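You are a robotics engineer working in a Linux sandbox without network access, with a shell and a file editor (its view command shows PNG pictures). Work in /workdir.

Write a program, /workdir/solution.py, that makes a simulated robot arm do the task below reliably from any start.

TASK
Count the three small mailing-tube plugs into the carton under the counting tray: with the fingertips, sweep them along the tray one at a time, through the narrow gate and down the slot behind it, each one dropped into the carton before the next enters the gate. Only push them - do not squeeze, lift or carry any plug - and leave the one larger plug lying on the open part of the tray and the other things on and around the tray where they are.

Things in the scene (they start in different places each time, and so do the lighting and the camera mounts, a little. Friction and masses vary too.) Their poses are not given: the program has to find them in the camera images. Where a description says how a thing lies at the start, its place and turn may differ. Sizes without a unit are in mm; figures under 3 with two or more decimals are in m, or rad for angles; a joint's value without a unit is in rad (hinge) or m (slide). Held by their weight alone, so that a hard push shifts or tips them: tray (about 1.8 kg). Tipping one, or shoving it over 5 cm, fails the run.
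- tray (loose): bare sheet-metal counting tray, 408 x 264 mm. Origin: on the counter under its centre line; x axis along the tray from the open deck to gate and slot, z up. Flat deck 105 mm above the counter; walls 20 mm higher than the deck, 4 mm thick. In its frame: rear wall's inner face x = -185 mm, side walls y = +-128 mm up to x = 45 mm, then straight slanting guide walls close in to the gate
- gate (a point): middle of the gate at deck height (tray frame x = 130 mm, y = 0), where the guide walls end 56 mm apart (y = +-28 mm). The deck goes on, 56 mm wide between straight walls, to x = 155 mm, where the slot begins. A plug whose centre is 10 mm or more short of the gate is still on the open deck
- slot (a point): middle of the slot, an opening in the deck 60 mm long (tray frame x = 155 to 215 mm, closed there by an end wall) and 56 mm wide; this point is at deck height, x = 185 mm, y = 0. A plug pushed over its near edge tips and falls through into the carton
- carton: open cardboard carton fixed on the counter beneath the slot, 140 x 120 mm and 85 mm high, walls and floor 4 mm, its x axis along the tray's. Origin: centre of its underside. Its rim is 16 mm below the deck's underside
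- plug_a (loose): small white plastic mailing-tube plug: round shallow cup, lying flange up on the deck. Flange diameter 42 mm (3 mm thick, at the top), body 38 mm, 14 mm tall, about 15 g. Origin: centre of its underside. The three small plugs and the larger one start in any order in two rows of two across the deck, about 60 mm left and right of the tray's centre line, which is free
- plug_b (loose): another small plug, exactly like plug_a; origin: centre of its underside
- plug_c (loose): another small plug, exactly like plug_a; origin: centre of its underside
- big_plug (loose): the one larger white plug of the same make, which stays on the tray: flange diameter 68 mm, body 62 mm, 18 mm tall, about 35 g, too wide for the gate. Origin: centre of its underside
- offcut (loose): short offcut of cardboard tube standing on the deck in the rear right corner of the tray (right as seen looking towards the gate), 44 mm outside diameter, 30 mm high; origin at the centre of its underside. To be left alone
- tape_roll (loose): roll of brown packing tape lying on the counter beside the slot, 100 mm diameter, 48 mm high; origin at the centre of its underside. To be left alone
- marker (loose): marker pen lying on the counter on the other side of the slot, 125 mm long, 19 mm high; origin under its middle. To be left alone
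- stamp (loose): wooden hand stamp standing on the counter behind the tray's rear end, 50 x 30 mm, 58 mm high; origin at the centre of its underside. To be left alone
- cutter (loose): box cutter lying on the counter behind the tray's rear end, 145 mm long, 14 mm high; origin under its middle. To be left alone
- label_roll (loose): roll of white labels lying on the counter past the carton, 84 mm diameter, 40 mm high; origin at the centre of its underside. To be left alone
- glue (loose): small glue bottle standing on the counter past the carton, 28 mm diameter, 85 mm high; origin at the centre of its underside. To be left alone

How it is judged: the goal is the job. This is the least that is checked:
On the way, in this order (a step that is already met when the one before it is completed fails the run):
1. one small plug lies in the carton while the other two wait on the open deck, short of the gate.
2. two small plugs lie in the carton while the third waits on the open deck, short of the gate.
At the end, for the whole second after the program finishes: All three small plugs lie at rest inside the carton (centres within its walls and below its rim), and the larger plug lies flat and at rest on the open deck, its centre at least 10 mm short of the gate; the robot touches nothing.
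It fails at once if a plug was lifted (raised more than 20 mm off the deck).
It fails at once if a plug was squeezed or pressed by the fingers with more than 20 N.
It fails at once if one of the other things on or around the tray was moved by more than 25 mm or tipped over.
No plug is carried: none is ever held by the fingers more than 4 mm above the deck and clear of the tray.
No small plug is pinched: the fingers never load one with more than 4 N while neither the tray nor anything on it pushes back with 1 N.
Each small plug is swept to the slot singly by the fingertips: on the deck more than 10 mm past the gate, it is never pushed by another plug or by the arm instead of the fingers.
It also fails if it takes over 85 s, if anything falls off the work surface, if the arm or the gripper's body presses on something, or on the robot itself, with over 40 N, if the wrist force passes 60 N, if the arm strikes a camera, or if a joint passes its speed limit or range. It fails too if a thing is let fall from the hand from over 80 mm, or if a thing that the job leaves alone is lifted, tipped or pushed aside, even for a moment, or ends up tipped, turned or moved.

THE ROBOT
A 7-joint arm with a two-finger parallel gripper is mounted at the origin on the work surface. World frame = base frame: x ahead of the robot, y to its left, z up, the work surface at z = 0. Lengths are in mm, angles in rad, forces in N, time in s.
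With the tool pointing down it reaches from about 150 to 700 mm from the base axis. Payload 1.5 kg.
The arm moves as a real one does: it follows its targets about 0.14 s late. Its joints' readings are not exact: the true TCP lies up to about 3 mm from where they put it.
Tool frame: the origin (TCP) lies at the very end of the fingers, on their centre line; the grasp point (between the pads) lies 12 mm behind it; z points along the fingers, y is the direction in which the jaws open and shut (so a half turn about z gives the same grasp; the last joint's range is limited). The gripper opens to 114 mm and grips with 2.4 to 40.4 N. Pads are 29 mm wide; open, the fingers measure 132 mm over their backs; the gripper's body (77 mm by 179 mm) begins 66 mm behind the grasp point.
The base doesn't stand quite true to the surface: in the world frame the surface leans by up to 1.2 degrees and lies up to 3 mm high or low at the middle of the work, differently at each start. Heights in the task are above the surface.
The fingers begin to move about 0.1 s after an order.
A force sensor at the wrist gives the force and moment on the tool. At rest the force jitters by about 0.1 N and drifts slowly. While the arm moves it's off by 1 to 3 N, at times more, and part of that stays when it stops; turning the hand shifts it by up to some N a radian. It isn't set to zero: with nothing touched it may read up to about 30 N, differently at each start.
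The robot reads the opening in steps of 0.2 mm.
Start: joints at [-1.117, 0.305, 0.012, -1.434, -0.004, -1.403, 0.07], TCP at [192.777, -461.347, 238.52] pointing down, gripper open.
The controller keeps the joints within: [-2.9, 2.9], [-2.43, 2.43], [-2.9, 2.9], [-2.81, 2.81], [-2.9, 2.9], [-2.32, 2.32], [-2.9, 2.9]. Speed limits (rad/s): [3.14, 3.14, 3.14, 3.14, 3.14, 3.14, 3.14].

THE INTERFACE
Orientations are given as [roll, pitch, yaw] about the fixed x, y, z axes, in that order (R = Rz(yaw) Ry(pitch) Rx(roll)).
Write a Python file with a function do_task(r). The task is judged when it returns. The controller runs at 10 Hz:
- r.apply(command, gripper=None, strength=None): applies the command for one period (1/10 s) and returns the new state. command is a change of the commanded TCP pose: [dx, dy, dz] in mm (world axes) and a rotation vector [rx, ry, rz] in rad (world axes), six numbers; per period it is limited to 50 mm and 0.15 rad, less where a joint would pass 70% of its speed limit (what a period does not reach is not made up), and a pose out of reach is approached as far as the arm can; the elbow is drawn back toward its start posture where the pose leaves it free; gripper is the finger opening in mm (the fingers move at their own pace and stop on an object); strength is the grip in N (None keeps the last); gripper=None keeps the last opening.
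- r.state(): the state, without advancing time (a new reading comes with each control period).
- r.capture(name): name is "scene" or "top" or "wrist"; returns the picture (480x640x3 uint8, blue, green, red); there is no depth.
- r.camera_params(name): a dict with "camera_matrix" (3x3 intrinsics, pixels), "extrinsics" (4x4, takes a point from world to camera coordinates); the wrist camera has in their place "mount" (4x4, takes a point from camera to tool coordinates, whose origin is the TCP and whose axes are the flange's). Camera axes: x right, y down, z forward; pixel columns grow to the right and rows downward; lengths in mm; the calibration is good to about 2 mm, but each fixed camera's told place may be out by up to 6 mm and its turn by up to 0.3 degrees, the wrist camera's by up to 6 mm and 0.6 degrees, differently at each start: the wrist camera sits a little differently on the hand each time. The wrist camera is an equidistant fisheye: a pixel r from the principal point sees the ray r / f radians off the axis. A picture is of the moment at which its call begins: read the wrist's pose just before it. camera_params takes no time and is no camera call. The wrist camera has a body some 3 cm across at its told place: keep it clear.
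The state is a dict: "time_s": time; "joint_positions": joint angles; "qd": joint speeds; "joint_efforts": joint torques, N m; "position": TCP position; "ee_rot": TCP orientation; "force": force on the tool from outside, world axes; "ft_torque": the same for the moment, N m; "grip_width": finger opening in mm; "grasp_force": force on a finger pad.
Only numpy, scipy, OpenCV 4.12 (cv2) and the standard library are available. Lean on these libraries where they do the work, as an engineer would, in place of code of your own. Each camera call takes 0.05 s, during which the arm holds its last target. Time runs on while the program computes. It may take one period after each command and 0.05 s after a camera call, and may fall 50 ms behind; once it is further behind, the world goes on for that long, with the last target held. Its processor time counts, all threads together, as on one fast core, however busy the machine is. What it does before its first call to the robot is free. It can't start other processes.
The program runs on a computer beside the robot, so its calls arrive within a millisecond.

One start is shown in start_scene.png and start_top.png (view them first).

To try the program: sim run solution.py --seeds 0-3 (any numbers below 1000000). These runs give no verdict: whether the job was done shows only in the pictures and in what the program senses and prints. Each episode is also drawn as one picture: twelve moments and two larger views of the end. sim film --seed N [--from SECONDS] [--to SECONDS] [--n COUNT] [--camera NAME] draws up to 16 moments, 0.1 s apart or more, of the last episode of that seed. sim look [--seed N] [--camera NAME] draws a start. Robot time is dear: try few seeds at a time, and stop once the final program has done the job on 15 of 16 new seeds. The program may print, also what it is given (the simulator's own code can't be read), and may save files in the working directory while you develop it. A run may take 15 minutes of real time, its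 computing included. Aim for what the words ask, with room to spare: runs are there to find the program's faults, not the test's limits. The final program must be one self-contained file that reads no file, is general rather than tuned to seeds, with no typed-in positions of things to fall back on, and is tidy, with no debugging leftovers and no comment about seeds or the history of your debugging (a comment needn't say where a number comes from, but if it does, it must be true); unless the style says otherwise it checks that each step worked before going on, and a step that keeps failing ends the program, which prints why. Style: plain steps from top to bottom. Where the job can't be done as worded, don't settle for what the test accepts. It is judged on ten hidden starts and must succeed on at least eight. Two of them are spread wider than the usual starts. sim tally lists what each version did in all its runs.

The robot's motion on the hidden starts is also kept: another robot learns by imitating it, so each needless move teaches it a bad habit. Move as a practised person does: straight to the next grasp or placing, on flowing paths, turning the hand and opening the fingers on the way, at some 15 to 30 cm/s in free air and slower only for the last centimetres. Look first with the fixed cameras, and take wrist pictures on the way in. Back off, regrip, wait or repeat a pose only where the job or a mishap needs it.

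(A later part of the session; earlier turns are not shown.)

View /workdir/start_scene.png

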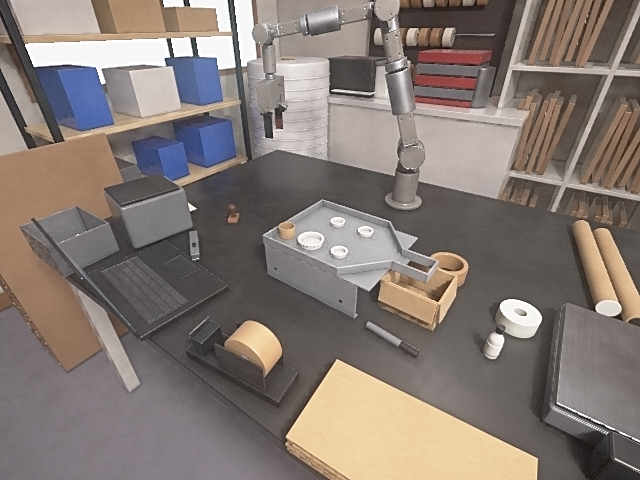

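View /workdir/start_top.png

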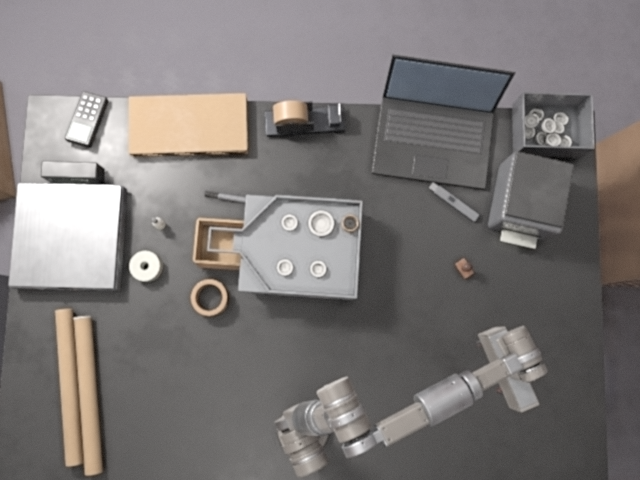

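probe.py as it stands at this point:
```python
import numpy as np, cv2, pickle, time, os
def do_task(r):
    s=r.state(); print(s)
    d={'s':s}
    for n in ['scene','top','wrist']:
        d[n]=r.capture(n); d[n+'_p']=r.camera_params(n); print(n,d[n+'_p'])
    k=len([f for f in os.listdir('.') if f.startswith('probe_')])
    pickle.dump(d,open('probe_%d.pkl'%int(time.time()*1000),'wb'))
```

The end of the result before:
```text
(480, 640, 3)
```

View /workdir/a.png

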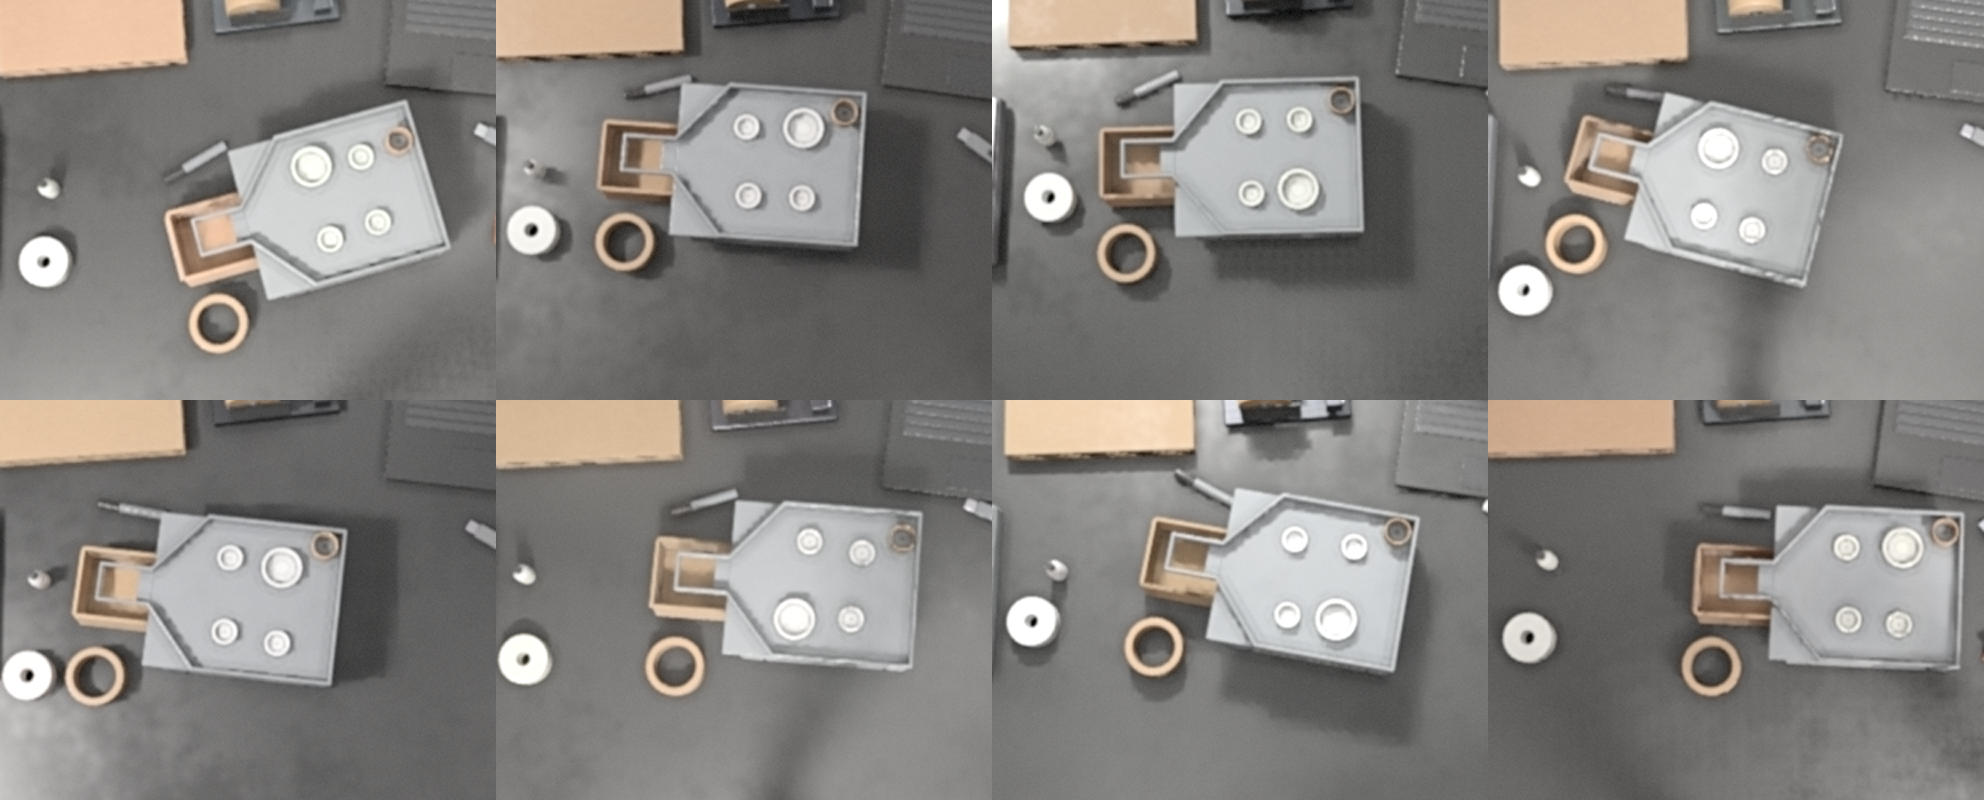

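```bash
cd /workdir; mkdir -p dev; mv probe_*.pkl dev/p0.pkl; cat > dev/coarse.py <<'E'
import numpy as np, cv2, time
from scipy.spatial.transform import Rotation as Rot
DECK=105.;RIM=125.
def pose(p,rv=(0,0,0)):
    T=np.eye(4);T[:3,:3]=Rot.from_rotvec(rv).as_matrix();T[:3,3]=p;return T
def plan_view(img,K,cam_from,z,x0,y0,nx,ny,step):
    H=K@cam_from[:3]@np.array([[step,0,x0],[0,step,y0],[0,0,z],[0,0,1.]])
    return cv2.warpPerspective(img,H,(nx,ny),flags=cv2.INTER_LINEAR|cv2.WARP_INVERSE_MAP,borderMode=cv2.BORDER_REPLICATE)
def find_tray(img,K,E):
    step=5.;x0,y0=50,-500
    g=cv2.GaussianBlur(cv2.cvtColor(img,cv2.COLOR_BGR2GRAY).astype(np.float32),(0,0),0.8)
    v=np.log(plan_view(img.min(2).astype(np.float32),K,E,RIM-5,x0,y0,170,200,step)+20)
    def grad(v):
        v=cv2.GaussianBlur(v,(0,0),1.2)
        return np.dstack([cv2.Sobel(v,cv2.CV_32F,1,0),cv2.Sobel(v,cv2.CV_32F,0,1)])
    G=grad(v);G/=np.linalg.norm(G,axis=2,keepdims=True)+0.3
    half=[(-189,132),(130,132),(130,32),(219,32)]
    outl=np.array(half+[(x,-y) for x,y in half[::-1]],float)
    res=[];n=48
    for yaw in np.radians(np.arange(0,360,4)):
        c,s=np.cos(yaw),np.sin(yaw)
        t=np.zeros((2*n+1,2*n+1),np.uint8)
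        cv2.fillPoly(t,[np.int32((outl@[[c,s],[-s,c]]/step+n)*16)],255,cv2.LINE_AA,4)
        m=cv2.matchTemplate(G,grad(t.astype(np.float32)/255),cv2.TM_CCORR)
        _,mx,_,(i,j)=cv2.minMaxLoc(m)
        res.append((mx,x0+(i+n)*step,y0+(j+n)*step,yaw))
    res.sort(reverse=True)
    return res
if __name__=='__main__':
    import pickle
    d=pickle.load(open('dev/p0.pkl','rb'));K=d['top_p']['camera_matrix'];E=d['top_p']['extrinsics']
    for im in [d['top']]+[cv2.imread('pics/look_%d.png'%i) for i in range(1,9)]:
        t=time.process_time();r=find_tray(im,K,E);t=time.process_time()-t
        o=[q for q in r if abs(q[3]-r[0][3])>0.5][0]
        print(np.round(r[0][:3]),np.degrees(r[0][3]).round(),'| next',np.round(o[:3]),np.degrees(o[3]).round(),t)
E
python3 dev/coarse.py
```

```text
[1323.  545.  100.] 80.0 | next [1002.  535.   40.] 260.0 1.460129984
[1284.  500.  -65.] 104.0 | next [ 999.  515. -120.] 284.0 1.4373238549999998
[1197.  575.   50.] 88.0 | next [1001.  570.  -10.] 264.0 1.3926553939999993
[1114.  585.   45.] 92.0 | next [850. 585. -15.] 272.0 1.3791453980000004
[1107.  540.   90.] 76.0 | next [938. 520.  35.] 256.0 1.394749151
[1267.  515.   95.] 84.0 | next [993. 510.  40.] 264.0 1.3850209240000009
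[1117.  540.  -40.] 84.0 | next [ 931.  530. -100.] 264.0 1.411059003
[1031.  555.  -35.] 80.0 | next [835. 545. -95.] 260.0 1.3903973189999999
[1154.  535. -130.] 88.0 | next [ 975.  530. -195.] 268.0 1.3916198619999989
```

```bash
cd /workdir; cat > probe.py <<'E'
import numpy as np, cv2, pickle, time
from scipy.spatial.transform import Rotation as Rot
def do_task(r):
    s=r.state()
    D={'shots':[],'log':[],'touch':[]}
    for n in ['scene','top','wrist']:
        D[n]=r.capture(n); D[n+'_p']=r.camera_params(n)
    D['s0']=s
    cmd=[s['position'].copy(),Rot.from_euler('xyz',s['ee_rot'])]
    th=np.radians(80);O=np.array([545,100,0.]);Rt=Rot.from_euler('z',th)
    def step(p,R,g=None):
        s=r.apply(np.r_[p-cmd[0],(R*cmd[1].inv()).as_rotvec()],gripper=g);cmd[0]=p.copy();cmd[1]=R
        D['log'].append((p.copy(),R.as_rotvec(),s));return s
    def shot(tag,extra=False):
        s=r.state();D['shots'].append((tag,s,r.capture('wrist')))
        if extra: D[tag+'_top']=r.capture('top');D[tag+'_scene']=r.capture('scene')
    def go(pt,h=0,tilt=(0,0),g=None,n=15,shots=None,settle=4):
        p1=O+Rt.apply(pt);R1=Rot.from_euler('xyz',[np.pi+tilt[0],tilt[1],th+np.radians(h)-np.pi])
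        p0,R0=cmd[0].copy(),cmd[1];rv=(R1*R0.inv()).as_rotvec()
        for i in range(1,n+1):
            u=i/n;u=u*u*(3-2*u)
            step(p0+u*(p1-p0),Rot.from_rotvec(u*rv)*R0,g)
            if shots and i%4==0: shot(shots+str(i))
        for i in range(settle): step(p1,R1,g)
    go([-20,0,240],n=28,shots='in');shot('a',True)
    for g in (80,50,24,0):
        go([-20,0,240],g=g,n=8);shot('g%d'%g,True)
    go([20,0,220],h=50,tilt=(0.3,0),g=20);shot('b')
    go([20,0,220],h=-40,tilt=(-0.3,0));shot('c')
    go([60,0,200],h=0,tilt=(0,0.3));shot('d')
    go([0,0,200],h=0,tilt=(0,-0.3));shot('e')
    go([40,0,160]);shot('f',True)
    for pt in ([-140,10],[-40,0],[125,0]):
        go(pt+[135]);go(pt+[117],n=6,settle=6);shot('t%d'%pt[0],True)
        f0=r.state()['force'].copy();tr=[]
        for i in range(60):
            s=step(cmd[0]-[0,0,0.4],cmd[1]);tr.append((cmd[0][2],s['position'][2],s['force'][2]-f0[2]))
            if tr[-1][2]>4:break
        print(pt,s['position'].round(1),np.round(tr[-6:],2).tolist());D['touch'].append(s)
        shot('touch%d'%pt[0])
        go(pt+[135],n=5,settle=0)
    pickle.dump(D,open('dev/d0.pkl','wb'))
E
sim run probe.py --seeds 0; python3 -c "
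import pickle,cv2,numpy as np
D=pickle.load(open('dev/d0.pkl','rb'))
S={t:im for t,s,im in D['shots']};print(list(S))
k=['in12','in16','in20','a','g50','g0','f','t-40','t125']
im=[S[i] for i in k]
cv2.imwrite('a.png',np.vstack([np.hstack(im[i:i+3]) for i in (0,3,6)]))
"
```

View /workdir/a.png

```text
seed 0: ran (42.6 s)
  peaks (forces smoothed over 0.04 s; joint_speed as a share of its limit): {'wrist_N': 6.42, 'joint_speed': 0.47}
  printed:
    [-140, 10] [508.4 -38.4 107.1] [[103.4, 108.07, 0.46], [103.0, 107.66, 0.28], [102.6, 107.27, 0.39], [102.2, 107.14, 2.05], [101.8, 107.1, 3.39], [101.4, 107.05, 5.46]]
    [-40, 0] [535.7  58.4 108.1] [[104.6, 109.26, 0.5], [104.2, 108.85, 0.51], [103.8, 108.46, 0.44], [103.4, 108.2, 1.28], [103.0, 108.14, 2.53], [102.6, 108.1, 4.18]]
    [125, 0] [564.3 220.9 109.8] [[105.8, 110.46, -0.03], [105.4, 110.06, -0.11], [105.0, 109.9, 1.05], [104.6, 109.87, 1.98], [104.2, 109.84, 3.38], [103.8, 109.79, 5.57]]
seed 0 drawn, picture: /workdir/pics/film_2_0.png
1 run
['in4', 'in8', 'in12', 'in16', 'in20', 'in24', 'in28', 'a', 'g80', 'g50', 'g24', 'g0', 'b', 'c', 'd', 'e', 'f', 't-140', 'touch-140', 't-40', 'touch-40', 't125', 'touch125']
```

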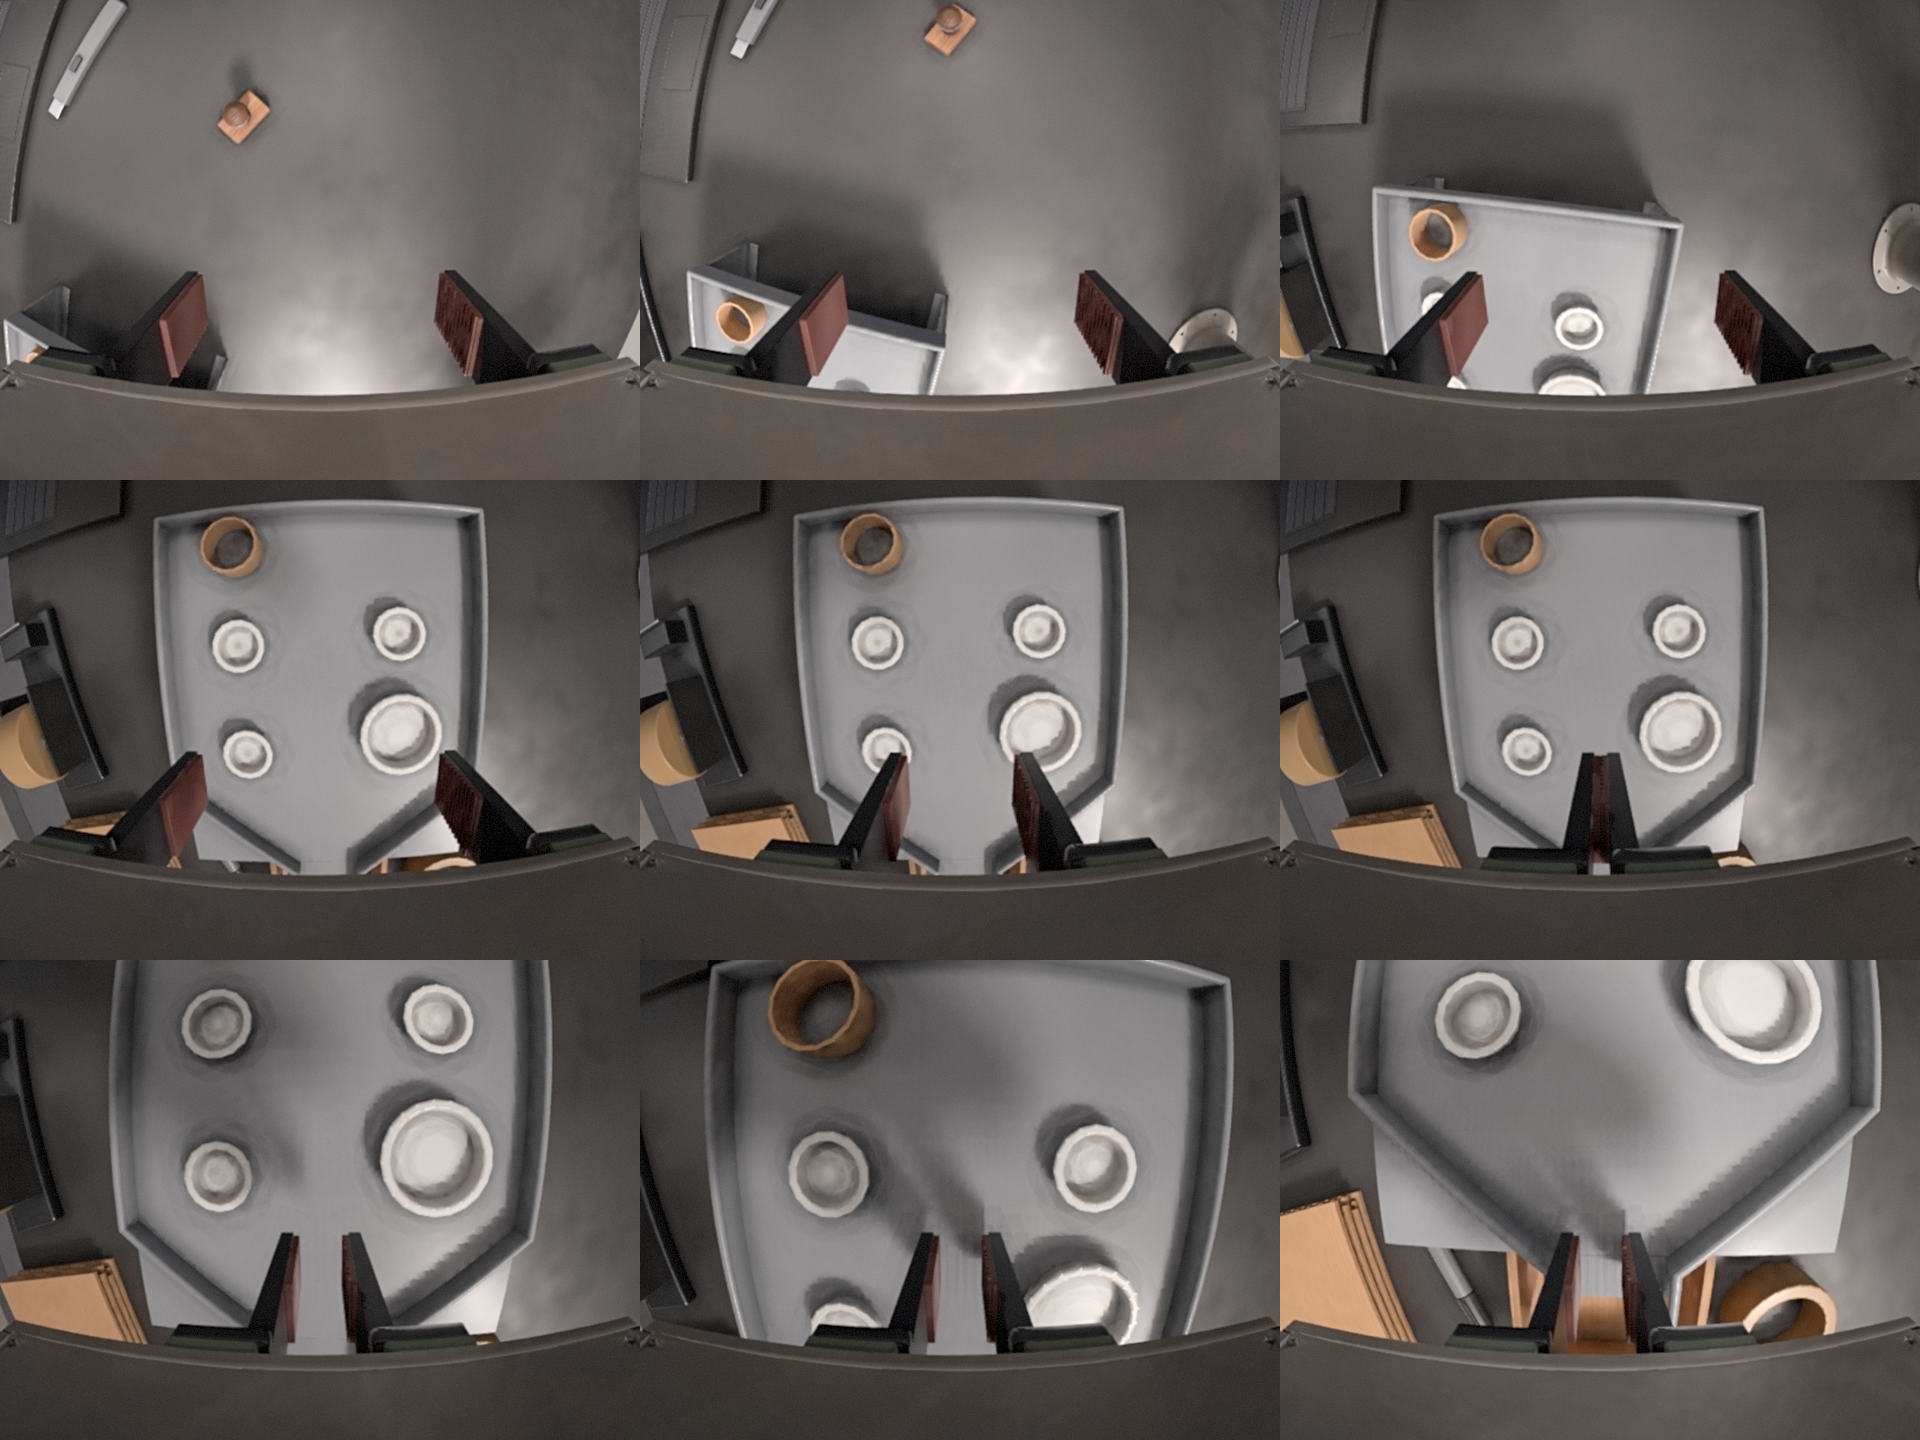

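```bash
cd /workdir; python3 -c "
import pickle,cv2,numpy as np
from scipy.spatial.transform import Rotation as Rot
np.set_printoptions(suppress=True,precision=2,linewidth=200)
D=pickle.load(open('dev/d0.pkl','rb'))
for i,(p,rv,s) in enumerate(D['log'][:260]):
  if i<45 or i%4==0: print(i,round(s['time_s'],2),p,s['position']-p,np.degrees((Rot.from_euler('xyz',s['ee_rot'])*Rot.from_rotvec(rv).inv()).as_rotvec()),s['force'],s['grip_width'],s['joint_positions'][[0,2,4,6]])
S={t:im for t,s,im in D['shots']}
im=[cv2.resize(S[k][255:405,x:x+160],None,fx=6,fy=6,interpolation=cv2.INTER_CUBIC) for k,x in [('in4',90),('in4',400),('g24',240),('t-40',240)]]
a=np.vstack([np.hstack(im[:2]),np.hstack(im[2:])])
cv2.imwrite('a.png',np.uint8(255*(a/255.)**0.6))
cv2.imwrite('w.png',np.vstack([np.hstack([cv2.resize(D[k+'_top'][100:340,130:450],None,fx=2,fy=2),cv2.resize(D[k+'_scene'][120:360,200:520],None,fx=2,fy=2)]) for k in ['a','t-140','t125']]))
"
```

View /workdir/a.png

View /workdir/w.png

```text
0 0.25 [ 196.5  -457.08  234.41] [-1.27 -1.96 -0.18] [ 0.02 -0.01  0.1 ] [ 2.69  5.02 -9.16] 114.234 [-1.12  0.01 -0.    0.07]
1 0.35 [ 200.25 -451.23  234.47] [-4.66 -7.91  0.11] [-0.1  -0.05  0.15] [ 3.11  4.89 -8.94] 114.234 [-1.11  0.01 -0.    0.07]
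2 0.45 [ 206.28 -441.85  234.57] [-10.79 -13.95   1.3 ] [-0.24  0.08  0.1 ] [ 2.39  4.53 -8.57] 114.234 [-1.11  0.01 -0.    0.09]
3 0.55 [ 214.39 -429.22  234.7 ] [-13.1  -18.15   2.38] [-0.33  0.03  0.39] [ 2.28  4.94 -9.54] 114.234 [-1.09  0.01 -0.    0.12]
4 0.7 [ 224.39 -413.64  234.86] [-11.94 -16.58   3.21] [-0.12  0.12  0.86] [ 2.31  5.19 -9.27] 114.234 [-1.06  0.02 -0.    0.16]
5 0.8 [ 236.1  -395.4   235.05] [-19.05 -26.48   3.4 ] [-0.56  0.07  0.78] [ 1.85  4.33 -9.04] 114.234 [-1.03  0.01 -0.01  0.2 ]
6 0.9 [ 249.32 -374.81  235.26] [-23.37 -28.59   3.51] [-0.19  0.27  0.75] [ 1.95  5.21 -9.23] 114.234 [-1.    0.02 -0.01  0.26]
7 1.0 [ 263.86 -352.16  235.5 ] [-21.5  -31.71   3.49] [-0.35  0.02  1.19] [ 3.3   5.48 -9.54] 114.234 [-0.96  0.03 -0.01  0.33]
8 1.15 [ 279.55 -327.73  235.75] [-19.11 -27.14   3.78] [-0.23  0.19  1.42] [ 2.93  4.71 -9.25] 114.234 [-0.9   0.04 -0.01  0.43]
9 1.25 [ 296.17 -301.84  236.02] [-27.79 -39.07   3.94] [-0.75  0.35  0.72] [ 1.37  3.76 -8.6 ] 114.234 [-0.86  0.05 -0.02  0.51]
10 1.35 [ 313.56 -274.76  236.31] [-27.22 -39.04   3.75] [-0.38  0.25  1.09] [ 1.56  4.7  -9.73] 114.234 [-0.81  0.07 -0.01  0.61]
11 1.45 [ 331.51 -246.8   236.6 ] [-25.01 -38.16   3.72] [-0.31  0.11  2.16] [ 3.21  4.36 -9.07] 114.234 [-0.75  0.09 -0.01  0.7 ]
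12 1.6 [ 349.84 -218.24  236.89] [-21.78 -32.93   3.98] [-0.41  0.12  1.74] [ 2.81  5.21 -8.88] 114.234 [-0.68  0.12 -0.01  0.84]
13 1.7 [ 368.37 -189.4   237.19] [-30.24 -43.8    4.05] [-0.66  0.5   0.99] [ 1.98  3.46 -8.81] 114.234 [-0.64  0.14 -0.02  0.94]
14 1.8 [ 386.89 -160.55  237.49] [-27.88 -43.02   3.79] [-0.47  0.15  1.29] [ 2.32  4.5  -8.74] 114.234 [-0.59  0.17 -0.02  1.05]
15 1.9 [ 405.22 -132.    237.79] [-27.61 -38.88   3.57] [-0.34  0.16  2.38] [ 3.99  5.78 -8.77] 114.234 [-0.52  0.2  -0.02  1.16]
16 2.05 [ 423.17 -104.03  238.08] [-23.45 -31.86   4.  ] [-0.51  0.06  1.63] [ 4.    4.51 -8.56] 114.234 [-0.45  0.23 -0.03  1.3 ]
17 2.15 [440.56 -76.96 238.36] [-30.29 -41.71   3.95] [-0.65  0.49  1.3 ] [ 2.26  3.69 -9.66] 114.234 [-0.41  0.25 -0.04  1.39]
18 2.25 [457.19 -51.06 238.63] [-28.74 -39.92   4.04] [-0.54  0.36  1.27] [ 3.63  4.42 -8.17] 114.234 [-0.36  0.27 -0.04  1.5 ]
19 2.35 [472.87 -26.63 238.89] [-26.46 -34.63   4.16] [-0.44  0.29  1.88] [ 3.55  5.46 -9.24] 114.234 [-0.3   0.29 -0.05  1.59]
20 2.5 [487.41  -3.98 239.12] [-21.55 -26.2    4.27] [-0.46  0.27  1.37] [ 3.06  4.85 -9.24] 114.234 [-0.24  0.31 -0.07  1.71]
21 2.6 [500.63  16.61 239.34] [-23.94 -33.19   4.34] [-0.56  0.43  1.12] [ 3.09  4.53 -9.13] 114.234 [-0.21  0.31 -0.08  1.77]
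22 2.7 [512.34  34.85 239.53] [-22.29 -31.57   4.38] [-0.58  0.4   0.67] [ 3.36  5.59 -9.77] 114.234 [-0.16  0.32 -0.09  1.84]
23 2.8 [522.34  50.42 239.69] [-18.93 -24.45   4.44] [-0.46  0.18  0.81] [ 4.09  5.23 -9.79] 114.234 [-0.12  0.32 -0.1   1.9 ]
24 2.95 [530.45  63.05 239.82] [-14.44 -15.29   4.44] [-0.44  0.21  0.56] [ 3.73  5.   -8.42] 114.234 [-0.08  0.33 -0.11  1.97]
25 3.05 [536.48  72.44 239.92] [-15.07 -17.03   4.58] [-0.57  0.5   0.16] [ 3.27  4.44 -8.58] 114.234 [-0.05  0.32 -0.11  2.  ]
26 3.15 [540.23  78.29 239.98] [-11.18 -13.04   4.64] [-0.51  0.32 -0.03] [ 3.67  4.98 -9.29] 114.234 [-0.03  0.32 -0.12  2.03]
27 3.25 [541.53  80.3  240.  ] [-6.07 -4.11  4.63] [-0.31  0.05  0.14] [ 4.05  5.05 -8.54] 114.234 [-0.01  0.32 -0.12  2.04]
28 3.4 [541.53  80.3  240.  ] [-3.27 -0.92  4.31] [-0.39  0.18  0.05] [ 3.2   5.12 -8.83] 114.234 [ 0.    0.31 -0.12  2.05]
29 3.5 [541.53  80.3  240.  ] [-2.61 -2.76  4.24] [-0.5   0.2  -0.28] [ 3.38  5.41 -8.99] 114.234 [ 0.01  0.29 -0.11  2.05]
30 3.6 [541.53  80.3  240.  ] [-2.39 -4.43  4.18] [-0.55  0.22 -0.56] [ 3.15  4.89 -9.37] 114.234 [ 0.02  0.28 -0.11  2.05]
31 3.7 [541.53  80.3  240.  ] [-2.32 -4.38  4.15] [-0.5   0.24 -0.56] [ 3.39  4.87 -9.15] 114.234 [ 0.02  0.27 -0.11  2.04]
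32 3.95 [541.53  80.3  240.  ] [-2.53  0.03  4.11] [-0.3   0.25 -0.1 ] [ 3.36  5.77 -9.1 ] 114.234 [ 0.03  0.27 -0.1   2.04]
33 4.05 [541.53  80.3  240.  ] [-2.45 -1.14  4.14] [-0.39  0.24 -0.19] [ 3.47  5.12 -8.95] 107.28199999999998 [ 0.03  0.26 -0.1   2.04]
34 4.15 [541.53  80.3  240.  ] [-2.47 -1.7   4.13] [-0.4   0.25 -0.26] [ 3.37  5.32 -8.87] 96.538 [ 0.04  0.25 -0.1   2.04]
35 4.25 [541.53  80.3  240.  ] [-2.5  -1.91  4.12] [-0.4   0.26 -0.28] [ 3.65  5.24 -8.81] 85.32 [ 0.04  0.24 -0.1   2.03]
36 4.35 [541.53  80.3  240.  ] [-2.52 -2.08  4.13] [-0.41  0.26 -0.3 ] [ 3.56  5.1  -9.03] 80.58 [ 0.05  0.24 -0.09  2.03]
37 4.45 [541.53  80.3  240.  ] [-2.54 -2.16  4.13] [-0.42  0.27 -0.31] [ 3.56  5.29 -9.13] 80.106 [ 0.06  0.23 -0.09  2.03]
38 4.55 [541.53  80.3  240.  ] [-2.56 -2.21  4.13] [-0.42  0.27 -0.32] [ 3.6   5.28 -8.96] 79.948 [ 0.06  0.22 -0.09  2.03]
39 4.65 [541.53  80.3  240.  ] [-2.59 -2.23  4.13] [-0.42  0.28 -0.32] [ 3.6   5.28 -9.05] 79.948 [ 0.06  0.22 -0.09  2.02]
40 4.75 [541.53  80.3  240.  ] [-2.51 -2.23  4.13] [-0.42  0.26 -0.32] [ 3.55  5.01 -8.88] 79.948 [ 0.07  0.21 -0.08  2.02]
41 4.85 [541.53  80.3  240.  ] [-2.48 -2.23  4.13] [-0.42  0.26 -0.32] [ 3.55  5.   -9.1 ] 79.948 [ 0.07  0.2  -0.08  2.02]
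42 4.95 [541.53  80.3  240.  ] [-2.47 -2.24  4.13] [-0.42  0.26 -0.32] [ 3.57  5.23 -9.09] 79.948 [ 0.08  0.2  -0.08  2.02]
43 5.05 [541.53  80.3  240.  ] [-2.46 -2.23  4.13] [-0.42  0.25 -0.32] [ 3.38  5.12 -8.99] 79.948 [ 0.08  0.19 -0.08  2.02]
44 5.3 [541.53  80.3  240.  ] [-2.44 -2.24  4.13] [-0.41  0.25 -0.32] [ 3.56  5.18 -9.14] 79.948 [ 0.09  0.18 -0.08  2.02]
48 5.7 [541.53  80.3  240.  ] [-2.43 -2.24  4.14] [-0.41  0.25 -0.32] [ 3.34  5.22 -9.05] 50.244 [ 0.1   0.16 -0.07  2.01]
52 6.1 [541.53  80.3  240.  ] [-2.43 -2.24  4.13] [-0.41  0.25 -0.32] [ 3.48  5.25 -8.94] 49.928 [ 0.11  0.15 -0.06  2.  ]
56 6.65 [541.53  80.3  240.  ] [-2.43 -2.24  4.13] [-0.41  0.25 -0.32] [ 3.45  5.09 -9.14] 49.928 [ 0.12  0.13 -0.06  2.  ]
60 7.05 [541.53  80.3  240.  ] [-2.44 -2.24  4.13] [-0.41  0.25 -0.32] [ 3.51  5.1  -8.97] 24.173999999999996 [ 0.13  0.12 -0.05  2.  ]
64 7.45 [541.53  80.3  240.  ] [-2.43 -2.25  4.14] [-0.42  0.25 -0.32] [ 3.57  5.12 -8.95] 24.016 [ 0.14  0.11 -0.05  1.99]
68 8.0 [541.53  80.3  240.  ] [-2.43 -2.25  4.13] [-0.41  0.25 -0.32] [ 3.52  5.27 -9.  ] 24.016 [ 0.14  0.1  -0.04  1.99]
72 8.4 [541.53  80.3  240.  ] [-2.43 -2.25  4.13] [-0.41  0.25 -0.32] [ 3.53  5.09 -9.03] 0.474 [ 0.15  0.09 -0.04  1.99]
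76 8.8 [541.53  80.3  240.  ] [-2.42 -2.25  4.13] [-0.41  0.25 -0.32] [ 3.57  5.14 -8.95] 0.474 [ 0.15  0.09 -0.04  1.99]
80 9.35 [541.62  80.81 239.75] [-2.37 -2.7   4.39] [-0.47  0.44 -0.88] [ 3.73  5.1  -9.05] 0.474 [ 0.16  0.08 -0.04  1.98]
84 9.75 [543.33  90.52 234.81] [-3.24 -6.43  4.63] [-1.01  2.35 -5.66] [ 3.47  4.79 -8.78] 19.907999999999998 [ 0.16  0.09 -0.04  1.86]
88 10.15 [546.03 105.83 227.04] [-3.89 -7.32  5.29] [-1.19  2.74 -6.58] [ 3.19  5.97 -9.08] 20.066 [ 0.13  0.12 -0.01  1.54]
92 10.55 [548.14 117.78 220.97] [-3.82 -5.65  4.3 ] [-0.97  1.81 -4.21] [ 2.88  5.27 -8.32] 20.066 [0.09 0.15 0.06 1.2 ]
96 10.95 [548.47 119.7  220.  ] [-2.72 -1.82  3.17] [-0.46  0.18 -0.31] [ 2.81  5.28 -8.88] 20.066 [0.08 0.15 0.1  1.06]
100 11.4 [548.47 119.7  220.  ] [-4.66 -2.7   3.75] [-0.49 -1.3   2.7 ] [ 1.92  5.04 -9.2 ] 20.066 [0.09 0.13 0.11 1.07]
104 11.8 [548.47 119.7  220.  ] [-4.49 -2.01  5.57] [-0.63 -4.49 10.04] [ 2.89  5.45 -8.5 ] 20.066 [0.16 0.08 0.08 1.45]
108 12.2 [548.47 119.7  220.  ] [-3.72 -2.08  5.62] [-0.77 -5.58 12.75] [ 3.68  4.42 -8.01] 20.066 [0.19 0.02 0.12 1.99]
112 12.6 [548.47 119.7  220.  ] [-1.75 -0.64  5.14] [-0.58 -3.38  7.16] [ 4.21  5.08 -8.69] 20.066 [ 0.16 -0.01  0.22  2.43]
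116 13.0 [548.47 119.7  220.  ] [-2.01 -3.24  4.86] [-0.47 -0.85  2.15] [ 4.08  4.11 -8.9 ] 20.066 [0.13 0.   0.23 2.54]
120 13.45 [549.2  123.79 217.92] [-1.45 -4.71  3.09] [-0.8   0.99 -0.  ] [ 3.58  4.94 -8.73] 20.066 [0.12 0.04 0.22 2.52]
124 13.85 [551.6  137.43 211.  ] [-2.57 -7.22  5.09] [-1.31  2.38 -2.46] [ 3.37  4.79 -8.31] 20.066 [0.11 0.08 0.2  2.34]
128 14.25 [554.2  152.18 203.51] [-4.09 -7.41  5.13] [-1.49  2.15 -2.1 ] [ 4.14  4.89 -8.75] 20.066 [0.1  0.12 0.2  2.08]
132 14.65 [555.42 159.09 200.  ] [-4.13 -4.07  3.36] [-1.02 -0.07  1.37] [ 3.27  4.9  -8.82] 20.066 [0.08 0.15 0.21 1.88]
136 15.05 [555.42 159.09 200.  ] [-2.54 -2.42  3.99] [-0.66 -1.13  2.13] [ 3.41  4.8  -8.29] 20.066 [0.08 0.15 0.22 1.86]
140 15.5 [553.59 148.72 200.  ] [-2.82  2.47  5.66] [ 2.26 -1.64  2.16] [ 3.62  4.83 -8.11] 20.066 [0.11 0.13 0.17 1.89]
144 15.9 [549.69 126.59 200.  ] [-3.02  8.18  5.79] [ 4.42 -1.37  2.33] [ 3.77  5.34 -8.97] 20.066 [ 0.21  0.1  -0.    2.01]
148 16.3 [546.08 106.15 200.  ] [-1.62  7.95  4.92] [ 3.78 -0.98  2.49] [ 3.78  4.65 -9.27] 20.066 [ 0.32  0.06 -0.18  2.1 ]
152 16.7 [545. 100. 200.] [-2.44 -0.32  4.16] [0.12 0.02 2.45] [ 3.14  5.35 -9.28] 20.066 [ 0.37  0.03 -0.27  2.14]
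156 17.15 [545.09 100.5  199.49] [-2.36 -2.98  4.71] [-0.66  0.17  2.38] [ 3.44  4.95 -8.97] 20.066 [ 0.38  0.02 -0.27  2.14]
160 17.55 [546.8  110.21 189.63] [-2.38 -5.67  6.34] [-2.31  0.47  2.45] [ 3.41  5.4  -9.84] 20.066 [ 0.37  0.02 -0.24  2.12]
164 17.95 [549.5  125.53 174.08] [-3.25 -7.83  9.18] [-2.75  0.17  2.38] [ 3.41  5.77 -8.31] 20.066 [ 0.33  0.03 -0.15  2.09]
168 18.35 [551.61 137.48 161.94] [-3.04 -5.8   7.4 ] [-1.96 -0.22  2.35] [ 3.59  4.86 -8.71] 20.066 [ 0.29  0.04 -0.07  2.05]
172 18.75 [551.95 139.39 160.  ] [-2.52 -2.36  4.23] [-0.6  -0.51  2.34] [ 3.31  5.06 -8.95] 20.066 [ 0.28  0.05 -0.04  2.04]
176 19.3 [549.95 130.86 158.79] [-1.47  5.49  4.89] [-0.5  -0.46  2.47] [ 3.08  5.52 -8.91] 20.066 [ 0.28  0.05 -0.03  2.03]
180 19.7 [537.48  77.61 151.2 ] [ 2.79 18.47  7.16] [-0.55 -0.59  2.36] [ 3.59  4.99 -9.28] 20.066 [ 0.23  0.02 -0.02  1.96]
184 20.1 [521.5    9.37 141.48] [ 1.72 18.82  7.53] [-0.61 -0.34  2.27] [ 3.86  4.08 -9.01] 20.066 [ 0.13 -0.01 -0.01  1.83]
188 20.5 [511.36 -33.9  135.32] [-0.82  5.71  5.74] [-0.57 -0.43  2.09] [ 3.05  4.76 -9.03] 20.066 [ 0.04 -0.03  0.    1.72]
192 20.9 [510.84 -36.14 135.  ] [-2.57 -2.06  4.21] [-0.55 -0.52  2.31] [ 3.44  5.1  -9.04] 20.066 [ 0.02 -0.04  0.    1.69]
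196 21.3 [510.84 -36.14 126.  ] [-2.18 -1.82 10.94] [-0.55 -0.73  2.41] [ 3.23  5.72 -8.86] 20.066 [ 0.02 -0.03  0.    1.69]
200 21.7 [510.84 -36.14 117.  ] [-2.46 -2.32  5.51] [-0.55 -0.59  2.33] [ 3.33  5.04 -9.09] 20.066 [ 0.02 -0.03  0.    1.69]
204 22.1 [510.84 -36.14 117.  ] [-2.39 -2.27  4.18] [-0.56 -0.54  2.33] [ 3.5   5.33 -8.52] 20.066 [ 0.01 -0.03  0.    1.7 ]
208 22.65 [510.84 -36.14 115.8 ] [-2.38 -2.26  4.81] [-0.56 -0.55  2.33] [ 3.44  5.12 -8.66] 20.066 [ 0.01 -0.02 -0.    1.7 ]
212 23.05 [510.84 -36.14 114.2 ] [-2.43 -2.26  4.65] [-0.55 -0.53  2.33] [ 3.36  5.   -8.46] 20.066 [ 0.01 -0.02 -0.    1.7 ]
216 23.45 [510.84 -36.14 112.6 ] [-2.43 -2.25  4.66] [-0.56 -0.54  2.33] [ 3.32  5.22 -8.72] 20.066 [ 0.01 -0.02 -0.    1.7 ]
220 23.85 [510.84 -36.14 111.  ] [-2.43 -2.25  4.66] [-0.55 -0.54  2.33] [ 3.55  5.1  -8.84] 20.066 [ 0.01 -0.02 -0.    1.7 ]
224 24.25 [510.84 -36.14 109.4 ] [-2.43 -2.26  4.67] [-0.56 -0.54  2.33] [ 3.87  5.11 -8.78] 20.066 [ 0.01 -0.02 -0.    1.7 ]
228 24.65 [510.84 -36.14 107.8 ] [-2.43 -2.25  4.66] [-0.55 -0.54  2.33] [ 3.24  5.23 -8.56] 20.066 [ 0.01 -0.02 -0.    1.7 ]
232 25.05 [510.84 -36.14 106.2 ] [-2.43 -2.26  4.66] [-0.56 -0.53  2.33] [ 3.49  5.07 -8.83] 20.066 [ 0.01 -0.02 -0.    1.7 ]
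236 25.45 [510.84 -36.14 104.6 ] [-2.43 -2.25  4.66] [-0.55 -0.54  2.33] [ 3.53  5.19 -8.82] 20.066 [ 0.01 -0.02 -0.    1.7 ]
240 25.85 [510.84 -36.14 103.  ] [-2.43 -2.26  4.66] [-0.56 -0.54  2.33] [ 3.4   5.03 -8.49] 20.066 [ 0.01 -0.02 -0.    1.7 ]
244 26.25 [510.84 -36.14 101.4 ] [-2.4  -2.25  5.65] [-0.56 -0.56  2.39] [ 2.37  5.31 -3.31] 20.066 [ 0.01 -0.02 -0.    1.7 ]
248 26.7 [510.84 -36.14 131.51] [ -4.95  -2.35 -11.94] [-0.55  0.04  2.23] [ 3.28  5.44 -9.09] 20.066 [ 0.01 -0.01 -0.    1.7 ]
252 27.1 [513.67 -26.08 135.  ] [ -5.14 -10.39   3.83] [-0.56 -0.4   2.12] [ 3.97  5.02 -9.  ] 20.066 [ 0.01 -0.01 -0.01  1.71]
256 27.5 [523.09   7.41 135.  ] [ -5.73 -13.26   5.77] [-0.54 -0.7   2.46] [ 3.61  5.64 -8.21] 20.066 [ 0.06  0.   -0.01  1.77]
```

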